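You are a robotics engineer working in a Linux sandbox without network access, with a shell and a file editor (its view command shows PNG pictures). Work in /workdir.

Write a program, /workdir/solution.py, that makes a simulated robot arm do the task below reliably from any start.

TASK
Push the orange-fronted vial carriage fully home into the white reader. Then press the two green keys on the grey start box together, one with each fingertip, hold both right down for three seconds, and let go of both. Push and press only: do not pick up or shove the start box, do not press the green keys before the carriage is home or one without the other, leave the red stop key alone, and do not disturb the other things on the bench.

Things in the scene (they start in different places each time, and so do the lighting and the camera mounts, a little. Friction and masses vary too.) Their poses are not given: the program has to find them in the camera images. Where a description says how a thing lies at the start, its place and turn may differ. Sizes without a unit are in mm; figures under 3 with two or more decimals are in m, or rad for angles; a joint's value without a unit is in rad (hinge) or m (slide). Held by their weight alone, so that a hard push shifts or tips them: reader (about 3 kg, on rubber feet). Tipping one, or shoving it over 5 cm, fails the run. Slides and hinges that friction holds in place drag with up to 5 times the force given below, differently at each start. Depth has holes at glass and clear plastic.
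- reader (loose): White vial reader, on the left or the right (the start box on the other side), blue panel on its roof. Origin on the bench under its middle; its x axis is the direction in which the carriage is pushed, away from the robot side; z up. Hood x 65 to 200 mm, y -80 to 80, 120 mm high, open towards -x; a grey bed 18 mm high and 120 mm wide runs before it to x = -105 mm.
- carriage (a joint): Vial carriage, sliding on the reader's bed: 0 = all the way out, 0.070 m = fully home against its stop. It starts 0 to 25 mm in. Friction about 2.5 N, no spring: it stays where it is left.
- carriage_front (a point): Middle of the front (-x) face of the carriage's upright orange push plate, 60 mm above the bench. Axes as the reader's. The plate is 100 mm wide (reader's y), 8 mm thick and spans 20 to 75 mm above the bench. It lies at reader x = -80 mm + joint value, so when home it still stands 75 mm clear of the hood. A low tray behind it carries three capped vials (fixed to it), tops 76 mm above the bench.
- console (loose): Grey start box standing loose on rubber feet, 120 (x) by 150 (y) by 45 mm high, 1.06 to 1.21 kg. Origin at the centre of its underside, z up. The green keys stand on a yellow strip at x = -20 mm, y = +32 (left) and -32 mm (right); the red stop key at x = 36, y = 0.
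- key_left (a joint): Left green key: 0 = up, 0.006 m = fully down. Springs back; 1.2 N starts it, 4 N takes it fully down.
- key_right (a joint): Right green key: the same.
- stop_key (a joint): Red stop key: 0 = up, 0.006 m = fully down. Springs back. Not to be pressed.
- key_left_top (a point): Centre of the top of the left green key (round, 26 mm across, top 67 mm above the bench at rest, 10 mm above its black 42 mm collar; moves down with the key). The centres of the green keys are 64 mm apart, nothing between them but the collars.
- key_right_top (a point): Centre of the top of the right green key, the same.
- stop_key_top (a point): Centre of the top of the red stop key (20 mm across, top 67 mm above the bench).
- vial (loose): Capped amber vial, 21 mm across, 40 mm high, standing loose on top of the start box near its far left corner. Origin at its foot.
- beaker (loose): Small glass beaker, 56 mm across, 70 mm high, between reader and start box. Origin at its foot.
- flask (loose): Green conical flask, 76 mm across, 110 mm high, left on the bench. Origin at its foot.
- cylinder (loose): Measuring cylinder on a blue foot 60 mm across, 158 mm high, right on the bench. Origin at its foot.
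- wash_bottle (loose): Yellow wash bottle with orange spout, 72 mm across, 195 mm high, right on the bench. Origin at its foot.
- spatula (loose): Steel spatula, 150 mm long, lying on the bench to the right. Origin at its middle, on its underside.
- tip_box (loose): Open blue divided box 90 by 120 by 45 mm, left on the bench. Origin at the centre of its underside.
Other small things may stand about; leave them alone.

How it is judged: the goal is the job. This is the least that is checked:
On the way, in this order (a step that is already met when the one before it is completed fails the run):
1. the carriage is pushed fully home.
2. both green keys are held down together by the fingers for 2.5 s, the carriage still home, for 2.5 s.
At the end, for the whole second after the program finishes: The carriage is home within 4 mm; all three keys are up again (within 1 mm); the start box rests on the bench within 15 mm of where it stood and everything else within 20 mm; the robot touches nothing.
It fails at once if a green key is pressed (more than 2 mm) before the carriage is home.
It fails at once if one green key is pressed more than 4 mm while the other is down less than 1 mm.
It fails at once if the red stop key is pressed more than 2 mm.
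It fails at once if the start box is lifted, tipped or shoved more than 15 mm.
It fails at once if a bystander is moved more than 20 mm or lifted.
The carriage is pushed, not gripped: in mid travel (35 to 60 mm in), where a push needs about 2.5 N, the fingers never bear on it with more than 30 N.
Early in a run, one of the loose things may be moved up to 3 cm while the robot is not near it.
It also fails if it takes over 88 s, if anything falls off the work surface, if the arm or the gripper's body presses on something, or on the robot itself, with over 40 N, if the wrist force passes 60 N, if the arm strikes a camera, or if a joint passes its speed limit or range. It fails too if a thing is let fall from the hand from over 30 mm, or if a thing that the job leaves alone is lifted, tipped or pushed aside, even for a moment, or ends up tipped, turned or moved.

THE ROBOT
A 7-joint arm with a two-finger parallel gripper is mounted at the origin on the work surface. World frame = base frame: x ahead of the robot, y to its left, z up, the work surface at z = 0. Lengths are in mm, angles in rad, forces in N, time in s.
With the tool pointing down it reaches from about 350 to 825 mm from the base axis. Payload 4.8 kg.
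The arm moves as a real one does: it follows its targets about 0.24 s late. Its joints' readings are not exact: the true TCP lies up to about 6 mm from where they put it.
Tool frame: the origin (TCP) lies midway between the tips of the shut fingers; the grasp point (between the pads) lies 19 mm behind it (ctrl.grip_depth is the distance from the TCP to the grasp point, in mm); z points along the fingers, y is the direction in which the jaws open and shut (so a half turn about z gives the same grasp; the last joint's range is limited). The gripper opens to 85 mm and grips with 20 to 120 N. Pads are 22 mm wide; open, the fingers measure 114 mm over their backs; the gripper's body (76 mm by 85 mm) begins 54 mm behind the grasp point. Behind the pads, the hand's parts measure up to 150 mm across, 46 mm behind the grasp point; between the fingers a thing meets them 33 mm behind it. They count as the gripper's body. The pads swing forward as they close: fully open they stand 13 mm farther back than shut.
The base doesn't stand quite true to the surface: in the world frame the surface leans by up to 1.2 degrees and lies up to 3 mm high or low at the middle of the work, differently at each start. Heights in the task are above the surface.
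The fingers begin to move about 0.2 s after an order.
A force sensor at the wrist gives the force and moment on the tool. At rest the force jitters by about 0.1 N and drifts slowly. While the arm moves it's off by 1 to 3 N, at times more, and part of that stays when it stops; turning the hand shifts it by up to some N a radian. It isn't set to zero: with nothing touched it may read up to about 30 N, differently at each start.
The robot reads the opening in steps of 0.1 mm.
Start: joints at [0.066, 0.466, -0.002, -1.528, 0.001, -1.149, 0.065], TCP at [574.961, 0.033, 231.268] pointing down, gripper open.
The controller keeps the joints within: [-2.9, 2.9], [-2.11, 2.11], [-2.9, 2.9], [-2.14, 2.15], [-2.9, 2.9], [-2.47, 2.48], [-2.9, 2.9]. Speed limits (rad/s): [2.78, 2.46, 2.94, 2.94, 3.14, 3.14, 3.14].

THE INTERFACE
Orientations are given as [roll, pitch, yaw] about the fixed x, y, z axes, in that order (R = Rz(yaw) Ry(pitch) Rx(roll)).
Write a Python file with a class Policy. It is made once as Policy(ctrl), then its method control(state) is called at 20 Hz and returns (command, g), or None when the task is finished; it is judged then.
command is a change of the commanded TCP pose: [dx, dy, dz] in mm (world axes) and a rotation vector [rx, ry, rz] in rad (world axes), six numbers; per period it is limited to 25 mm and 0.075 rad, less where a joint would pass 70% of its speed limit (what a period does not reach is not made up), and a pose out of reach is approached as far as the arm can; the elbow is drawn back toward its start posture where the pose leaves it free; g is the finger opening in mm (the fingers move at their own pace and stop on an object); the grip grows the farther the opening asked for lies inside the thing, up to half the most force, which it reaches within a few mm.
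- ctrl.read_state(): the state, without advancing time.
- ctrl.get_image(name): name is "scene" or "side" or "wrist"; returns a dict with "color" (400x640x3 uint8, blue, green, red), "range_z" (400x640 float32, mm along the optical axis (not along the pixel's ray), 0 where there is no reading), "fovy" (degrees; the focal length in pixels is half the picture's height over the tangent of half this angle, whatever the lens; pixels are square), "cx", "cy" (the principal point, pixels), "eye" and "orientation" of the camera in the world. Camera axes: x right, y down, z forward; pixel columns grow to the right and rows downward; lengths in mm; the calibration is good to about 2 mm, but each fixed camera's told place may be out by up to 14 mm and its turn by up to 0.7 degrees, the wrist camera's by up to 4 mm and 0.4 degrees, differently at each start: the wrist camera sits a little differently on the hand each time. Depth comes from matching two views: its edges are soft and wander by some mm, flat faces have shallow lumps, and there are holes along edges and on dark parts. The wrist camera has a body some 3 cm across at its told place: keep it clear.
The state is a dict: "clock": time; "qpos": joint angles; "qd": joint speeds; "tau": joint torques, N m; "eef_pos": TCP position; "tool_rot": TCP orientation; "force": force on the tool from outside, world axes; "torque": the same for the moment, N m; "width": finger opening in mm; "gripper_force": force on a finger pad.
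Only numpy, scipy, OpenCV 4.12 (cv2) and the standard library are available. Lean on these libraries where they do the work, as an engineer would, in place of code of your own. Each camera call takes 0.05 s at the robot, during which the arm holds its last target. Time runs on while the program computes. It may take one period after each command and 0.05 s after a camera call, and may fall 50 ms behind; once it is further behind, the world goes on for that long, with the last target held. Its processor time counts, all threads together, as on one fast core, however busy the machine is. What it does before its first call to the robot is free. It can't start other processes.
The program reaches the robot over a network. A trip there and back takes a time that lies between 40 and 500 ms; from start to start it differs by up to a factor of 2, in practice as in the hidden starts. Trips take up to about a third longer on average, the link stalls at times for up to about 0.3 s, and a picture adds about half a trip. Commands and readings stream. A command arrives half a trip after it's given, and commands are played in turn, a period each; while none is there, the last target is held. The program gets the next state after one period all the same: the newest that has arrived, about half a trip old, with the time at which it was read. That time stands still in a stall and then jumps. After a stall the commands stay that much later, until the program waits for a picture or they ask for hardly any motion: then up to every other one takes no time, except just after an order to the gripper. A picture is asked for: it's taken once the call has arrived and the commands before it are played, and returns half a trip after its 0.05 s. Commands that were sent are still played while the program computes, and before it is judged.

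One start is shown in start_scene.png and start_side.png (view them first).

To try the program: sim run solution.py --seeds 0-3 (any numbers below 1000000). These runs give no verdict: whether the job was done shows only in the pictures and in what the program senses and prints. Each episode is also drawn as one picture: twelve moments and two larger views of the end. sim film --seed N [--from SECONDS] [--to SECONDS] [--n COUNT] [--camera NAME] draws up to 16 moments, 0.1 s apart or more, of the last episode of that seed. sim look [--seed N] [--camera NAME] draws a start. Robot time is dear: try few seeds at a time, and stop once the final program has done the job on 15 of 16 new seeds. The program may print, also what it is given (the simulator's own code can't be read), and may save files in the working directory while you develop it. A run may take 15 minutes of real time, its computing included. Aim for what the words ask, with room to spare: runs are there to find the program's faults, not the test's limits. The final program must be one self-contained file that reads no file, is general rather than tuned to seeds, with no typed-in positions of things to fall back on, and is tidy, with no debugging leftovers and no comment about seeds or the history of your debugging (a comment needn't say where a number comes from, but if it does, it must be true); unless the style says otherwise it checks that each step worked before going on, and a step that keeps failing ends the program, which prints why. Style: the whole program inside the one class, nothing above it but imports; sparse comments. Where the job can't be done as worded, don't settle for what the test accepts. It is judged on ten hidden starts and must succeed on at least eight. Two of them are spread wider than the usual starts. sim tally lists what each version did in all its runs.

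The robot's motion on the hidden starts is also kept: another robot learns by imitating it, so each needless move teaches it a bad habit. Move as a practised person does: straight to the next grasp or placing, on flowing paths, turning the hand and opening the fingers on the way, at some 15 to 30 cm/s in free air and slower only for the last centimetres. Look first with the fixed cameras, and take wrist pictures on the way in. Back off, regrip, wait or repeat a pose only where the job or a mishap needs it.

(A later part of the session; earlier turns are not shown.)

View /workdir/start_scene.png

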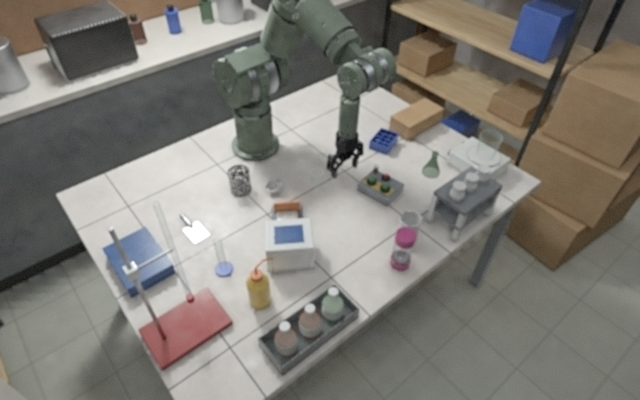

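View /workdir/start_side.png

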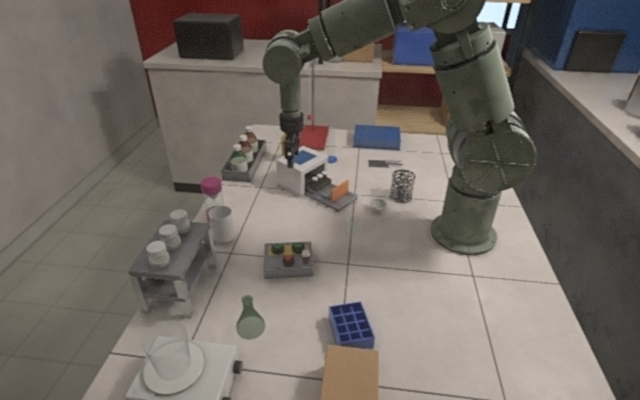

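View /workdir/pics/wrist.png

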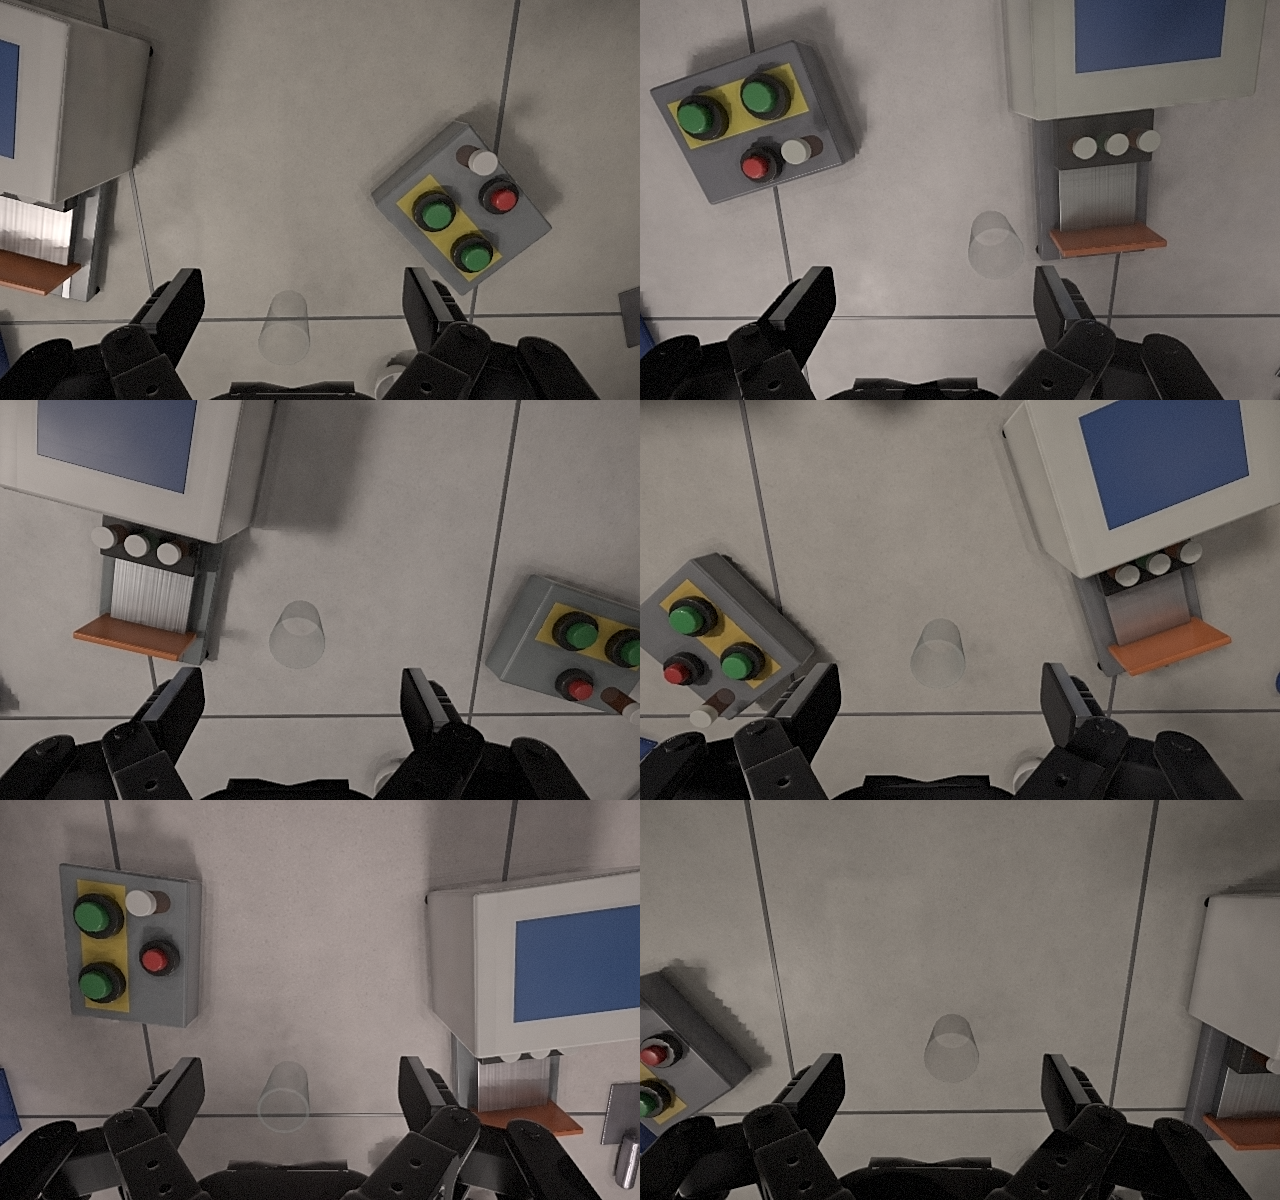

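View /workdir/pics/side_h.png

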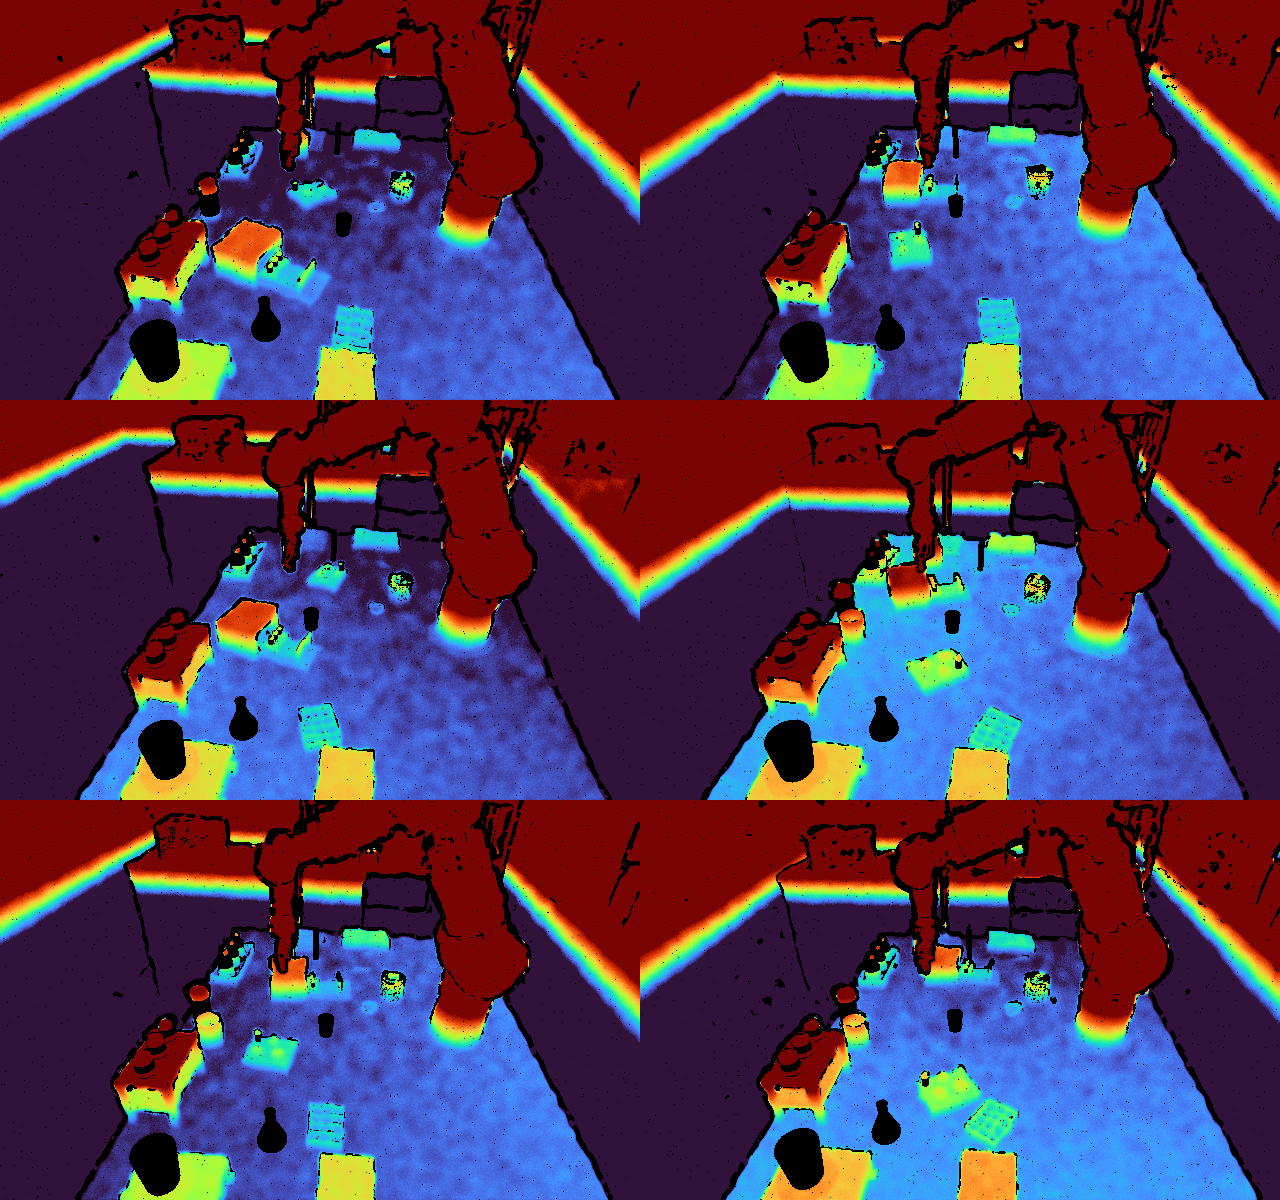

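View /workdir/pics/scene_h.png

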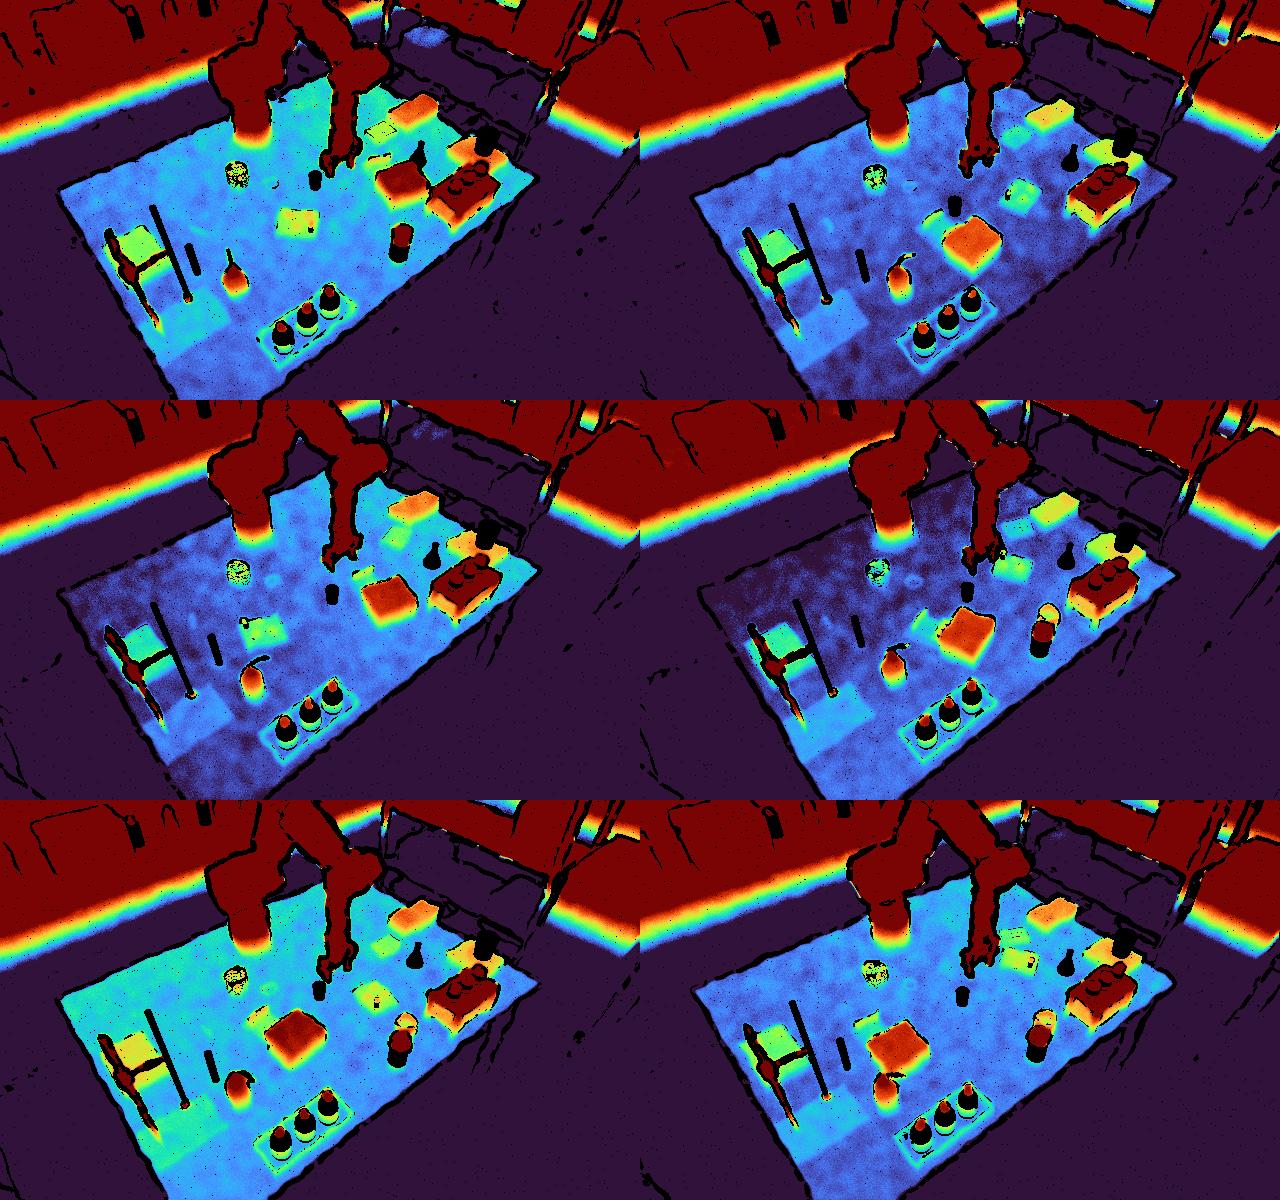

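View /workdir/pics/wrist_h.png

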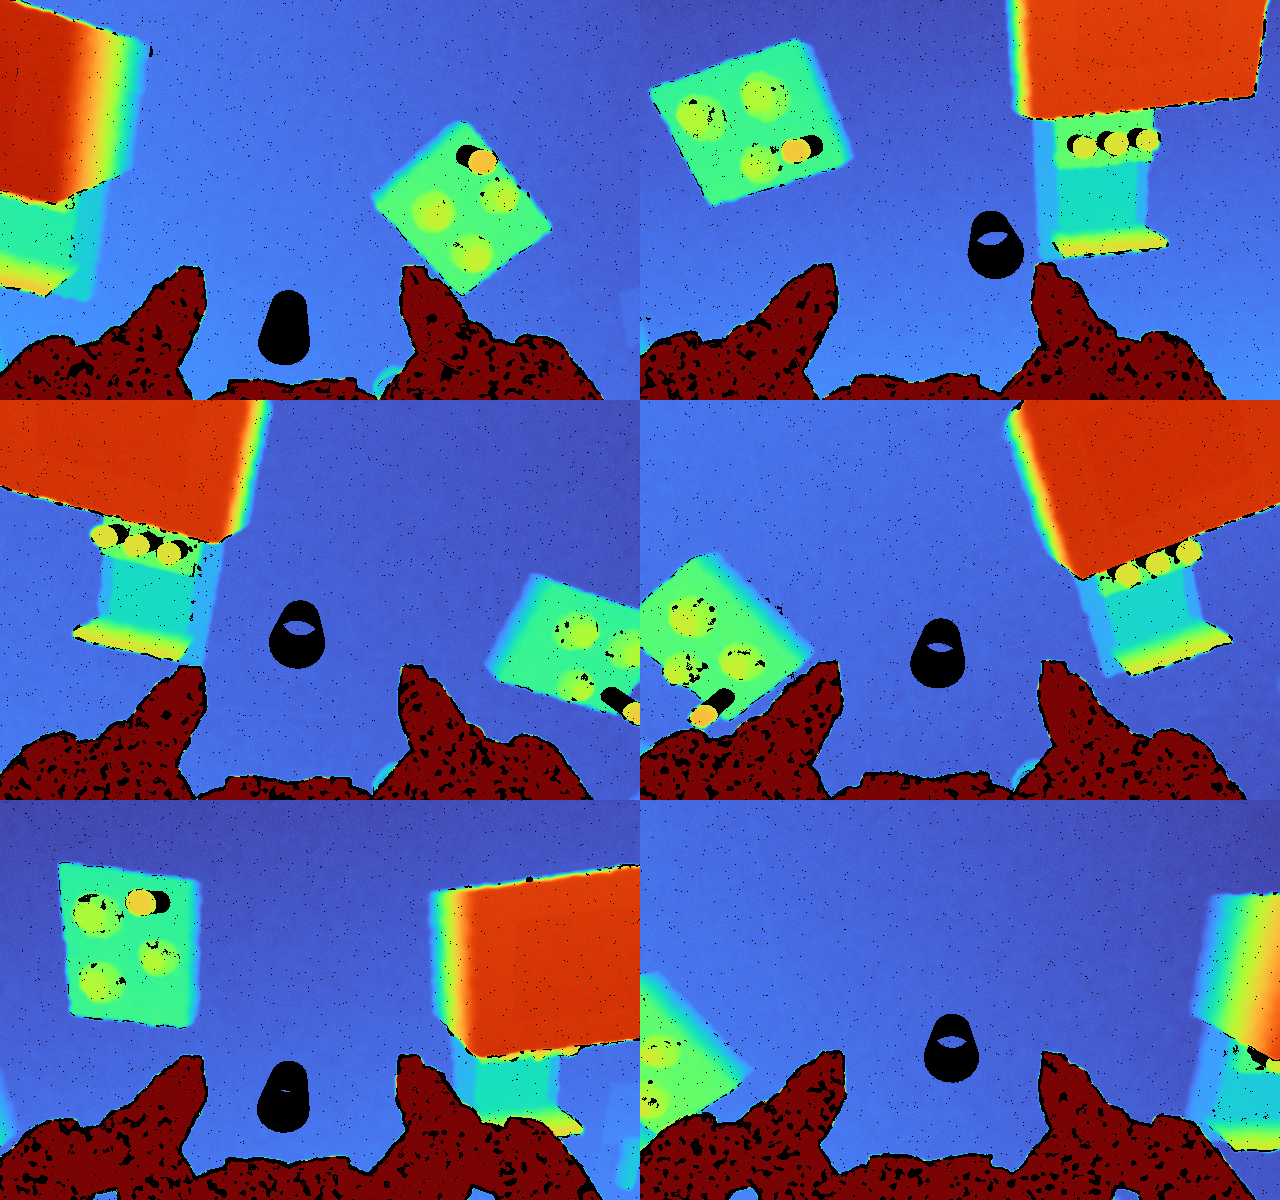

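```bash
cd /workdir; cat > solution.py <<'E'
import itertools
from types import SimpleNamespace

import cv2
import numpy as np
from scipy.interpolate import BSpline
from scipy.spatial.transform import Rotation, Slerp


class Policy:
    """Push the carriage home, then hold both green keys down. Units: mm, N, s, rad."""

    DT = 0.05
    UP = np.array([0.0, 0.0, 1.0])
    DOWN = Rotation.from_euler("x", np.pi)

    ROOF_Z, ROOF_HALF = 120.0, 67.5
    PLATE_Z, HOME_GAP = 75.0, 75.0
    KEY_Z, KEY_PITCH, KEY_TRAVEL = 67.0, 64.0, 6.0

    # One opening serves both jobs: it puts a fingertip on the middle of each key.
    OPENING = 57.0
    TIP_SETBACK = 5.0
    PAD_HALF = 11.0
    PUSH_Z = 52.0

    class Failure(Exception):
        pass

    def __init__(self, ctrl):
        self.ctrl = ctrl
        self.state = ctrl.read_state()
        self.pos = np.array(self.state["eef_pos"], float)
        self.rot = Rotation.from_euler("xyz", self.state["tool_rot"])
        self.steps = self.job()

    def control(self, state):
        self.state = state
        try:
            return next(self.steps, None)
        except self.Failure as why:
            print("Stopped:", why)
            return None

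    # ---- seeing ----

    def look(self, camera):
        """A picture with its points in a frame levelled on the bench (z = height)."""
        image = self.ctrl.get_image(camera)
        depth = image["range_z"]
        focal = depth.shape[0] / 2 / np.tan(np.radians(image["fovy"]) / 2)
        lens = np.array([[focal, 0, image["cx"]], [0, focal, image["cy"]], [0, 0, 1]])
        to_ray = Rotation.from_euler("xyz", image["orientation"]).as_matrix() @ np.linalg.inv(lens)
        eye = np.array(image["eye"], float)
        v, u = np.indices(depth.shape, dtype=np.float32)
        scaled = cv2.merge([u * depth, v * depth, depth])

        sample = scaled[::5, ::5][depth[::5, ::5] > 0] @ to_ray.T + eye
        sample = sample[self.on_bench(sample) & (abs(sample[:, 2]) < 45)]
        if len(sample) < 200:
            raise self.Failure(f"the {camera} camera does not see the bench")
        design = np.c_[sample[:, :2], np.ones(len(sample))]
        plane = np.array([0, 0, np.percentile(sample[:, 2], 35)])
        for band in (14, 10, 7, 5, 4, 3):
            near = abs(sample[:, 2] - design @ plane) < band
            plane = np.linalg.lstsq(design[near], sample[near, 2], rcond=None)[0]
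        tilt = Rotation.align_vectors([[-plane[0], -plane[1], 1]], [self.UP])[0]
        origin = plane[2] * self.UP

        to_ray = tilt.inv().as_matrix() @ to_ray
        eye = tilt.inv().apply(eye - origin)
        points = cv2.transform(scaled, np.c_[to_ray, eye])
        points[depth <= 0] = np.nan
        hsv = cv2.cvtColor(cv2.GaussianBlur(image["color"], (3, 3), 0.7), cv2.COLOR_BGR2HSV)
        return SimpleNamespace(points=points, height=points[..., 2], hsv=hsv, eye=eye,
                               to_ray=to_ray, tilt=tilt, origin=origin)

    @staticmethod
    def on_bench(p):
        return (p[..., 0] > 200) & (p[..., 0] < 950) & (abs(p[..., 1]) < 600)

    @staticmethod
    def colour(view, name):
        low, high = {"orange": ((3, 105, 45), (19, 255, 255)),
                     "yellow": ((17, 70, 50), (36, 255, 255)),
                     "green": ((48, 75, 30), (88, 255, 255)),
                     "blue": ((98, 35, 40), (130, 255, 255))}[name]
        return cv2.inRange(view.hsv, low, high) > 0

    @staticmethod
    def blobs(mask, least):
        """Pixel (rows, columns) of each connected patch, largest first."""
        _, labels, stats, _ = cv2.connectedComponentsWithStats(mask.astype(np.uint8))
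        for i in 1 + np.argsort(-stats[1:, cv2.CC_STAT_AREA]):
            x, y, w, h, area = stats[i]
            if area < least:
                return
            rows, cols = np.nonzero(labels[y:y + h, x:x + w] == i)
            yield rows + y, cols + x

    @staticmethod
    def cast(view, pixels, height):
        """Where the pixels' rays meet the level plane at this height (x, y)."""
        rays = np.c_[pixels[1], pixels[0], np.ones(len(pixels[0]))] @ view.to_ray.T
        return view.eye[:2] + rays[:, :2] * (height - view.eye[2]) / rays[:, 2:]

    @staticmethod
    def frame(view, xy, direction):
        """World frame on the bench at xy, with its x axis along direction."""
        rot = view.tilt * Rotation.from_euler("z", np.arctan2(direction[1], direction[0]))
        origin = view.origin + view.tilt.apply([xy[0], xy[1], 0])
        return SimpleNamespace(rot=rot, axis=rot.apply([1, 0, 0]), up=rot.apply([0, 0, 1]),
                               at=lambda x, y, z: origin + rot.apply([x, y, z]))

    def spot_reader(self, view):
        """Rough frame at the hood's mouth from a fixed camera, with the share of roof seen."""
        inside = self.on_bench(view.points)
        blue = self.colour(view, "blue")
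        orange = self.colour(view, "orange") & inside & (view.height > 15) & (view.height < 95)
        orange = view.points[orange][:, :2]
        for pixels in self.blobs(inside & (abs(view.height - self.ROOF_Z) < 14), 300):
            if blue[pixels].mean() < 0.08:
                continue
            roof = self.cast(view, pixels, self.ROOF_Z).astype(np.float32)
            centre, size, angle = cv2.minAreaRect(roof)
            if min(size) < 100 or max(size) > 210:
                continue
            plate = orange[abs(np.linalg.norm(orange - centre, axis=1) - 200) < 45]
            if len(plate) < 8:
                continue
            push = centre - np.median(plate, axis=0)
            turns = np.radians(angle) + np.arange(4) * np.pi / 2
            sides = np.c_[np.cos(turns), np.sin(turns)]
            side = sides[np.argmax(sides @ push)]
            push /= np.linalg.norm(push)
            if side @ push < 0.93:
                continue
            push = (push + side) / np.linalg.norm(push + side)
            found = self.frame(view, centre - self.ROOF_HALF * push, push)
            found.score = len(plate)
            return found
        return None

    def find_keys(self, view, slack):
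        """Frame midway between the green keys, y along the line joining them."""
        level = self.on_bench(view.points) & (abs(view.height - 58) < 25)
        green = self.colour(view, "green")
        strip = view.points[self.colour(view, "yellow") & level][:, :2]
        keys = []
        for pixels in self.blobs(green, 10):
            if level[pixels].mean() < 0.3:
                continue
            # The patch takes in the key's side, so its middle lies below the top.
            patch = self.cast(view, pixels, self.KEY_Z - 5)
            spread = 4 * np.sqrt(np.linalg.eigvalsh(np.cov(patch.T)).clip(0))
            if spread[0] > 26 - 2 * slack and spread[1] < 32 + 3 * slack:
                keys.append(patch.mean(axis=0))
        best = None
        for a, b in itertools.combinations(keys, 2):
            error = abs(np.linalg.norm(a - b) - self.KEY_PITCH)
            middle = (a + b) / 2
            on_strip = np.sum(np.linalg.norm(strip - middle, axis=1) < 60) >= 8
            if error < slack and on_strip and (best is None or -error > best.score):
                best = self.frame(view, middle, [(a - b)[1], -(a - b)[0]])
                best.score = -error
        return best
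E
cat > t1.py <<'E'
import pickle,glob,numpy as np,time,sys
from solution import Policy
class C:
    def __init__(s,d): s.d=d
    def read_state(s): return s.d['st']
    def get_image(s,n): return s.d[n]
Policy.job=lambda s:None
def f(r): return 'None' if r is None else f"{r.at(0,0,0).round(0)} yaw {np.degrees(np.arctan2(r.axis[1],r.axis[0])):.1f} sc {r.score:.1f}"
for fn in sorted(glob.glob(sys.argv[1])):
    d=pickle.load(open(fn,'rb')); p=Policy(C(d)); print(fn)
    for n in ('scene','side','wrist'):
        if n not in d: continue
        t=time.time(); v=p.look(n); t1=time.time(); r=p.spot_reader(v) if n!='wrist' else None; k=p.find_keys(v,9 if n!='wrist' else 3)
        print('  ',n,f(r),'|',f(k),'|',np.degrees(v.tilt.as_rotvec()).round(2),round(t1-t,3),round(time.time()-t1,3))
E
python3 t1.py 'd/p*.pkl'
```

```text
d/p0_882.pkl
   scene None | None | [0.97 0.71 0.  ] 0.078 0.009
   side [590. 286. -12.] yaw -17.4 sc 224.0 | [ 514. -134.  -17.] yaw -47.7 sc -0.4 | [0.9  0.59 0.  ] 0.039 0.009
   wrist None | [ 510. -141.    1.] yaw -46.9 sc -0.7 | [0.87 0.79 0.  ] 0.01 0.005
d/p1_888.pkl
   scene [ 650. -150.   -7.] yaw 7.1 sc 33.0 | None | [0.15 0.93 0.  ] 0.01 0.008
   side None | [637. 195. -11.] yaw 16.5 sc -0.4 | [-0.26  1.36  0.  ] 0.015 0.009
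   wrist None | [632. 199.  -4.] yaw -163.2 sc -0.1 | [-0.07  1.74  0.  ] 0.008 0.005
d/p2_885.pkl
   scene [647. 154.   8.] yaw -17.0 sc 48.0 | None | [ 1.41 -0.2   0.  ] 0.013 0.015
   side [652. 176.  -4.] yaw -17.0 sc 151.0 | None | [ 1.08 -0.72  0.  ] 0.011 0.015
   wrist None | None | [0.51 0.48 0.  ] 0.019 0.008
d/p3_886.pkl
   scene [ 630. -182.   -3.] yaw 20.4 sc 41.0 | None | [ 0.13 -1.37  0.  ] 0.021 0.021
   side [ 615. -155.   15.] yaw 22.9 sc 34.0 | [511. 249.  10.] yaw -53.1 sc -0.5 | [-0.4  -1.24  0.  ] 0.014 0.021
   wrist None | [504. 239.   1.] yaw -52.1 sc -0.5 | [ 0.43 -0.32  0.  ] 0.021 0.012
d/p4_1415.pkl
   scene None | None | [-0.13  1.01  0.  ] 0.032 0.014
   side None | None | [0.14 1.12 0.  ] 0.009 0.011
   wrist None | [592. 202.  -4.] yaw -97.8 sc -0.1 | [-0.24  1.5   0.  ] 0.011 0.006
d/p5_1417.pkl
   scene [ 530. -369.    4.] yaw -1.5 sc 118.0 | None | [0.73 0.41 0.  ] 0.009 0.011
   side None | [464. 360.   8.] yaw -56.0 sc -0.6 | [ 1.28 -0.15  0.  ] 0.006 0.009
   wrist None | None | [0.85 0.72 0.  ] 0.012 0.007
```

```bash
cd /workdir; cat > t2.py <<'E'
import pickle,glob,numpy as np,time,sys,cv2
from solution import Policy
class C:
    def __init__(s,d): s.d=d
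    def read_state(s): return s.d['st']
    def get_image(s,n): return s.d[n]
Policy.job=lambda s:None
for n,box in (('scene',(215,150,435,290)),('side',(190,150,410,330))):
  T=[]
  for fn in sorted(glob.glob('d/p*.pkl')):
    d=pickle.load(open(fn,'rb')); p=Policy(C(d)); v=p.look(n)
    m=np.zeros((400,640,3),'u1'); m[abs(v.height-120)<14]=(90,90,90)
    for c,k in (('orange',(0,128,255)),('yellow',(0,255,255)),('green',(0,255,0)),('blue',(255,0,0))): m[p.colour(v,c)]=k
    x,y,X,Y=box
    T.append(cv2.resize(np.hstack([d[n]['color'][y:Y,x:X],m[y:Y,x:X]]),None,fx=2,fy=2,interpolation=0))
    for px in p.blobs(p.on_bench(v.points)&(abs(v.height-120)<14),300):
        print(fn,n,len(px[0]),p.colour(v,'blue')[px].mean().round(2),np.round(np.hstack(cv2.minAreaRect(p.cast(v,px,120).astype('f4')))))
  cv2.imwrite(f'pics/m_{n}.png',np.vstack([np.hstack(T[i:i+2]) for i in (0,2,4)]))
E
python3 t2.py
```

View /workdir/pics/m_scene.png

View /workdir/pics/m_side.png

```text
d/p0_882.pkl scene 1063 0.02 [655. 260. 171. 153.  70.]
d/p1_888.pkl scene 1416 0.33 [ 717. -142.  141.  163.    8.]
d/p2_885.pkl scene 1142 0.35 [712. 134. 159. 142.  73.]
d/p3_886.pkl scene 1372 0.37 [ 693. -159.  136.  169.   20.]
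d/p4_1415.pkl scene 1375 0.35 [ 589. -211.  139.  163.    7.]
d/p5_1417.pkl scene 1519 0.38 [ 598. -371.  154.  156.   88.]
d/p0_882.pkl side 1697 0.34 [655. 265. 171. 141.  72.]
d/p1_888.pkl side 754 0.36 [ 700. -134.  130.  177.    4.]
d/p2_885.pkl side 1235 0.31 [716. 156. 175. 135.  70.]
d/p3_886.pkl side 707 0.35 [ 677. -129.  133.  174.   22.]
d/p4_1415.pkl side 504 0.23 [ 597. -188.  130.  173.    6.]
d/p5_1417.pkl side 412 0.38 [ 568. -317.  102.  188.    3.]
```

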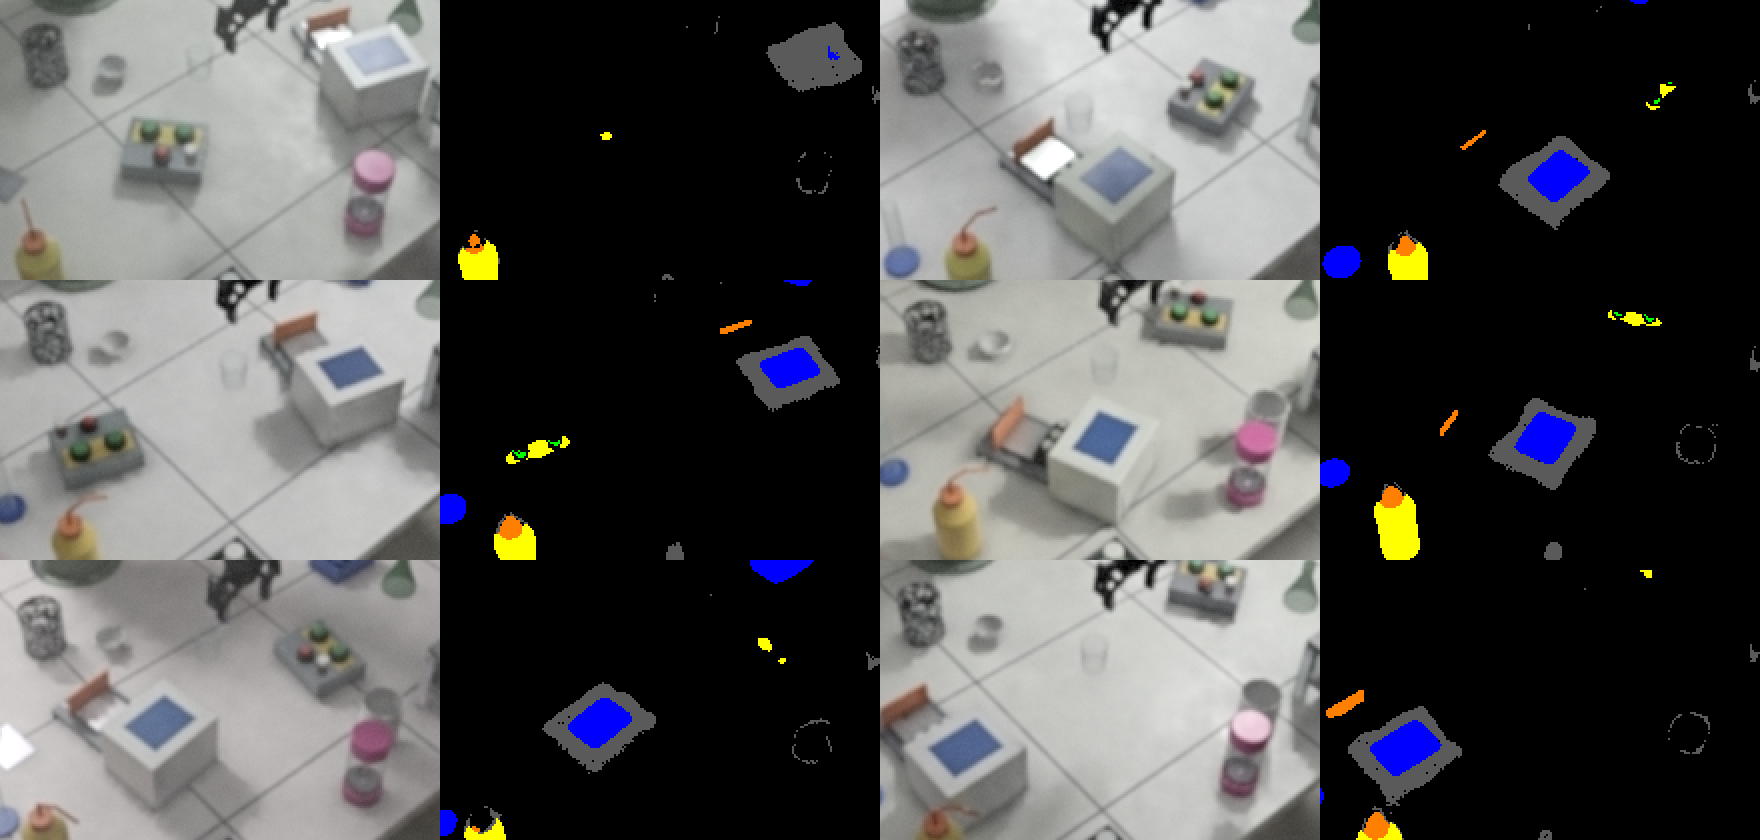

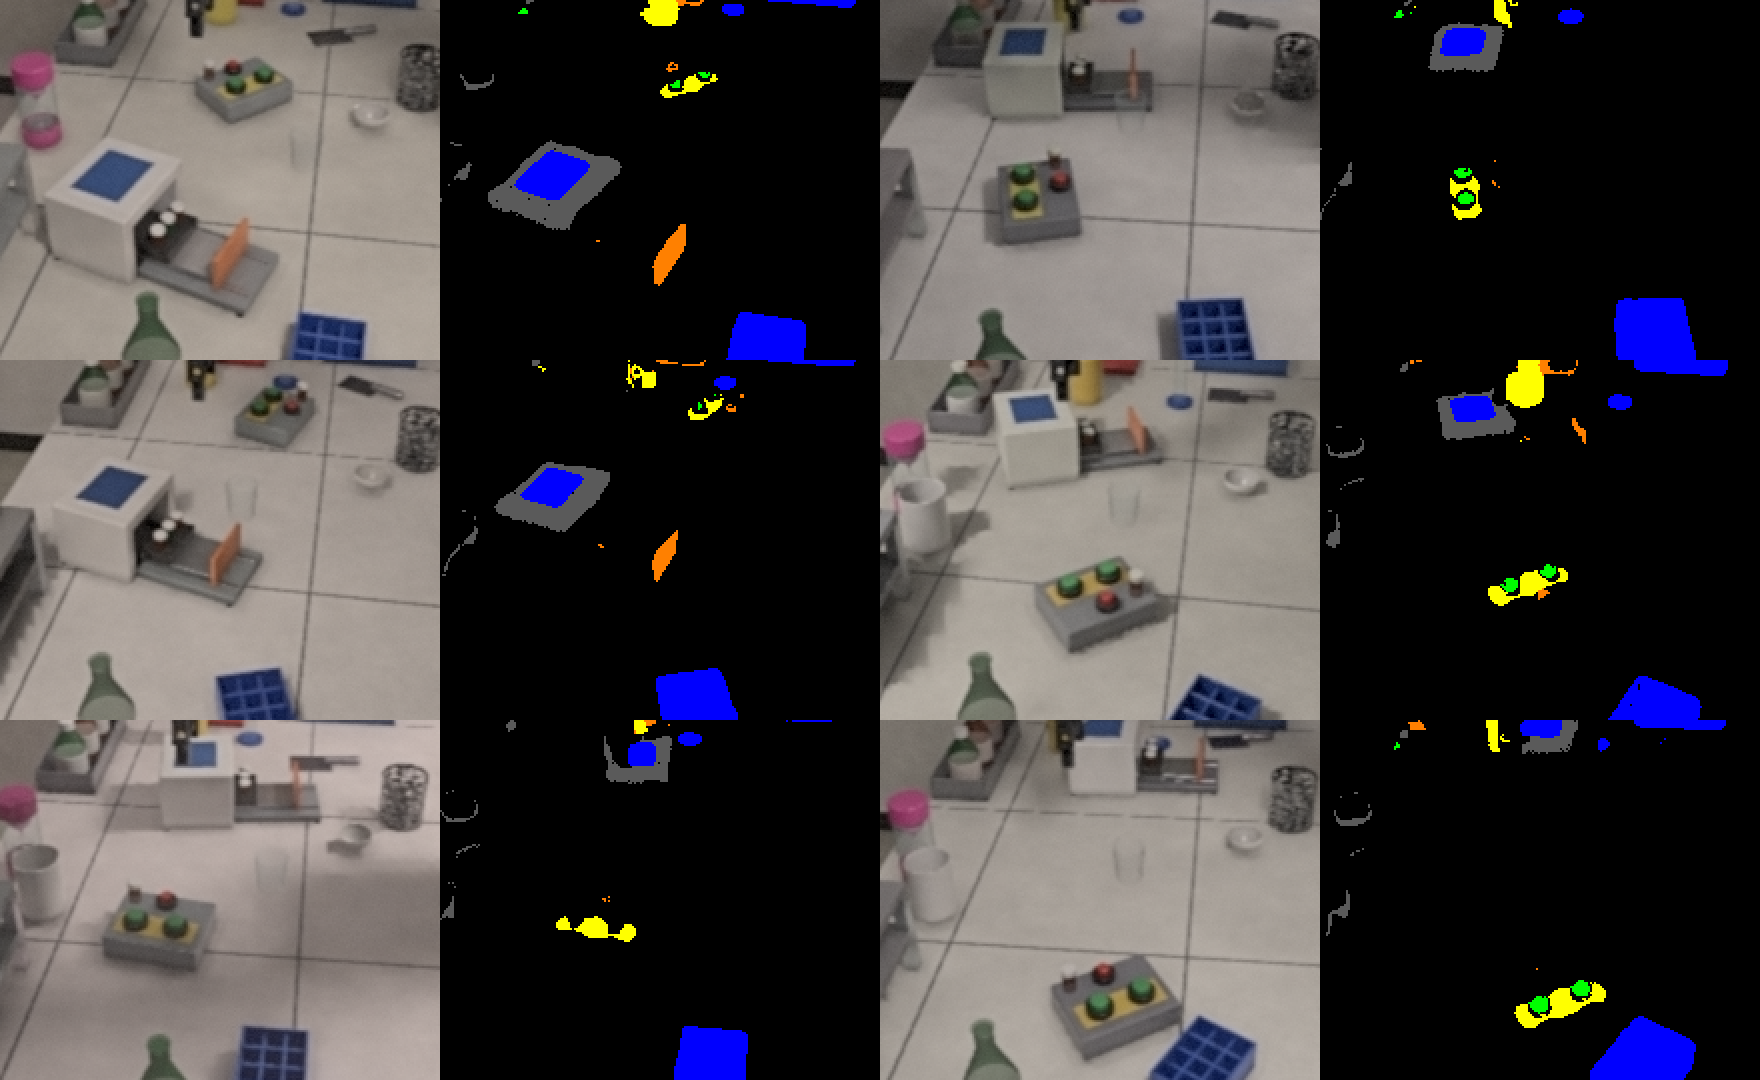

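```bash
cd /workdir; python3 - <<'E'
s=open('solution.py').read()
s=s.replace('''        hsv = cv2.cvtColor(cv2.GaussianBlur(image["color"], (3, 3), 0.7), cv2.COLOR_BGR2HSV)
''','''        bench = (abs(points[::5, ::5, 2]) < 5) & self.on_bench(points[::5, ::5])
        grey = np.median(image["color"][::5, ::5][bench], axis=0)
        balanced = cv2.transform(image["color"], np.diag(140 / grey))
        hsv = cv2.cvtColor(cv2.GaussianBlur(balanced, (3, 3), 0.6), cv2.COLOR_BGR2HSV)
''')
a=s.index('        low, high = {'); b=s.index('    @staticmethod\n    def blobs')
s=s[:a]+'''        first, last = {"orange": (-4, 18), "yellow": (19, 40), "green": (48, 88),
                       "strip": (19, 88), "blue": (98, 130)}[name]
        hue, saturation, value = cv2.split(view.hsv)
        in_range = (hue >= max(first, 0)) & (hue <= last) | (hue >= 180 + min(first, 0))
        return in_range & (saturation >= vivid) & (value >= 30)

'''+s[b:]
s=s.replace('def colour(view, name)','def colour(view, name, vivid)')
a=s.index('    def spot_reader'); b=s.index('    def find_keys')
s=s[:a]+'''    def spot_reader(self, view):
        """Rough frame at the hood's mouth, from its roof and the orange plate before it."""
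        inside = self.on_bench(view.points)
        blue = self.colour(view, "blue", 15)
        orange = self.colour(view, "orange", 50) & inside & (abs(view.height - 50) < 40)
        orange = view.points[orange][:, :2]
        for pixels in self.blobs(inside & (abs(view.height - self.ROOF_Z) < 14), 300):
            roof = self.cast(view, pixels, self.ROOF_Z).astype(np.float32)
            centre, size, angle = cv2.minAreaRect(roof)
            if min(size) < 100 or max(size) > 210:
                continue
            turns = np.radians(angle) + np.arange(4) * np.pi / 2
            sides = np.c_[np.cos(turns), np.sin(turns)]
            plates = [orange[np.linalg.norm(orange - centre + 200 * s, axis=1) < 60] for s in sides]
            best = max(np.flatnonzero(sides[:, 0] > 0.3), key=lambda i: (len(plates[i]), sides[i, 0]))
            has_plate, has_panel = len(plates[best]) >= 8, blue[pixels].mean() > 0.1
            if not (has_plate or has_panel):
                continue
            push = sides[best]
            if has_plate:
                towards = centre - np.median(plates[best], axis=0)
                push = self.unit(push + self.unit(towards))
            found = self.frame(view, centre - self.ROOF_HALF * push, push)
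            found.score = len(roof) * (has_plate + has_panel)
            return found
        return None

    def spot_keys(self, view):
        """Rough frame between the green keys, from the yellow strip they stand on."""
        level = self.on_bench(view.points) & (abs(view.height - 52) < 25)
        tall = view.points[view.height > 105][:, :2]
        mask = (self.colour(view, "strip", 40) & level).astype(np.uint8)
        for pixels in self.blobs(cv2.morphologyEx(mask, cv2.MORPH_CLOSE, np.ones((5, 5))), 30):
            patch = self.cast(view, pixels, 52)
            middle = patch.mean(axis=0)
            variance, axes = np.linalg.eigh(np.cov(patch.T))
            width, length = np.sqrt(12 * variance.clip(0))
            crowded = np.sum(np.linalg.norm(tall - middle, axis=1) < 45) > 20
            if 75 < length < 150 and 20 < width < 80 and not crowded:
                found = self.frame(view, middle, axes[:, 0])
                found.score = len(patch)
                return found
        return None

'''+s[b:]
s=s.replace('''self.colour(view, "green")''','''self.colour(view, "green", 75)''').replace('''self.colour(view, "yellow")''','''self.colour(view, "yellow", 50)''')
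s=s.replace('''    @staticmethod
    def on_bench''','''    @staticmethod
    def unit(v):
        return v / np.linalg.norm(v)

    @staticmethod
    def on_bench''')
open('solution.py','w').write(s)
s=open('t1.py').read().replace("k=p.find_keys(v,9 if n!='wrist' else 3)","k=p.spot_keys(v) if n!='wrist' else p.find_keys(v,3)");open('t1.py','w').write(s)
s=open('t2.py').read().replace("(('orange',(0,128,255)),('yellow',(0,255,255)),('green',(0,255,0)),('blue',(255,0,0))): m[p.colour(v,c)]","((('orange',50),(0,128,255)),(('strip',40),(0,255,255)),(('blue',15),(255,0,0))): m[p.colour(v,*c)]").replace("'blue')[","'blue',15)[");open('t2.py','w').write(s)
E
python3 t1.py 'd/p*.pkl'; python3 t2.py >/dev/null
```

View /workdir/pics/m_scene.png

```text
d/p0_882.pkl
   scene [592. 283.  20.] yaw -19.9 sc 1063.0 | [ 501. -141.   14.] yaw -45.7 sc 172.0 | [0.97 0.71 0.  ] 0.051 0.013
   side [590. 285. -12.] yaw -17.2 sc 1697.0 | [ 518. -138.  -18.] yaw 138.7 sc 255.0 | [0.9  0.59 0.  ] 0.034 0.013
   wrist None | [ 510. -141.    1.] yaw -47.1 sc -0.7 | [0.87 0.79 0.  ] 0.03 0.007
d/p1_888.pkl
   scene [ 650. -150.   -7.] yaw 7.1 sc 1416.0 | [653. 191.  -6.] yaw -163.7 sc 206.0 | [0.15 0.93 0.  ] 0.009 0.013
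   side [ 633. -143.  -10.] yaw 7.6 sc 754.0 | [636. 201. -11.] yaw -163.8 sc 399.0 | [-0.26  1.36  0.  ] 0.009 0.013
   wrist None | [632. 200.  -4.] yaw -163.0 sc -0.2 | [-0.07  1.74  0.  ] 0.009 0.005
d/p2_885.pkl
   scene [647. 154.   8.] yaw -17.3 sc 1142.0 | [ 510. -287.   -3.] yaw 161.2 sc 378.0 | [ 1.41 -0.2   0.  ] 0.013 0.012
   side [652. 177.  -4.] yaw -18.4 sc 1235.0 | [ 530. -271.  -14.] yaw 166.1 sc 189.0 | [ 1.08 -0.72  0.  ] 0.007 0.012
   wrist None | None | [0.51 0.48 0.  ] 0.009 0.004
d/p3_886.pkl
   scene [ 630. -182.   -3.] yaw 20.7 sc 1372.0 | [518. 229.  -5.] yaw -53.8 sc 251.0 | [ 0.13 -1.37  0.  ] 0.009 0.016
   side [ 615. -154.   15.] yaw 22.2 sc 707.0 | [515. 250.  10.] yaw -49.7 sc 460.0 | [-0.4  -1.24  0.  ] 0.007 0.013
   wrist None | [504. 239.   1.] yaw -52.2 sc -0.8 | [ 0.43 -0.32  0.  ] 0.01 0.005
d/p4_1415.pkl
   scene [ 522. -218.   17.] yaw 6.6 sc 1375.0 | [595. 195.  15.] yaw -99.0 sc 194.0 | [-0.13  1.01  0.  ] 0.021 0.015
   side [ 531. -200.   -9.] yaw 10.3 sc 504.0 | [599. 208.  -9.] yaw -99.3 sc 424.0 | [0.14 1.12 0.  ] 0.008 0.013
   wrist None | [592. 202.  -4.] yaw -97.3 sc -0.0 | [-0.24  1.5   0.  ] 0.01 0.006
d/p5_1417.pkl
   scene [ 530. -370.    4.] yaw -0.9 sc 1519.0 | [454. 319.  13.] yaw -62.0 sc 103.0 | [0.73 0.41 0.  ] 0.01 0.016
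   side [ 500. -322.   -7.] yaw 3.7 sc 412.0 | [465. 362.   8.] yaw -55.9 sc 654.0 | [ 1.28 -0.15  0.  ] 0.008 0.013
   wrist None | None | [0.85 0.72 0.  ] 0.011 0.004
```

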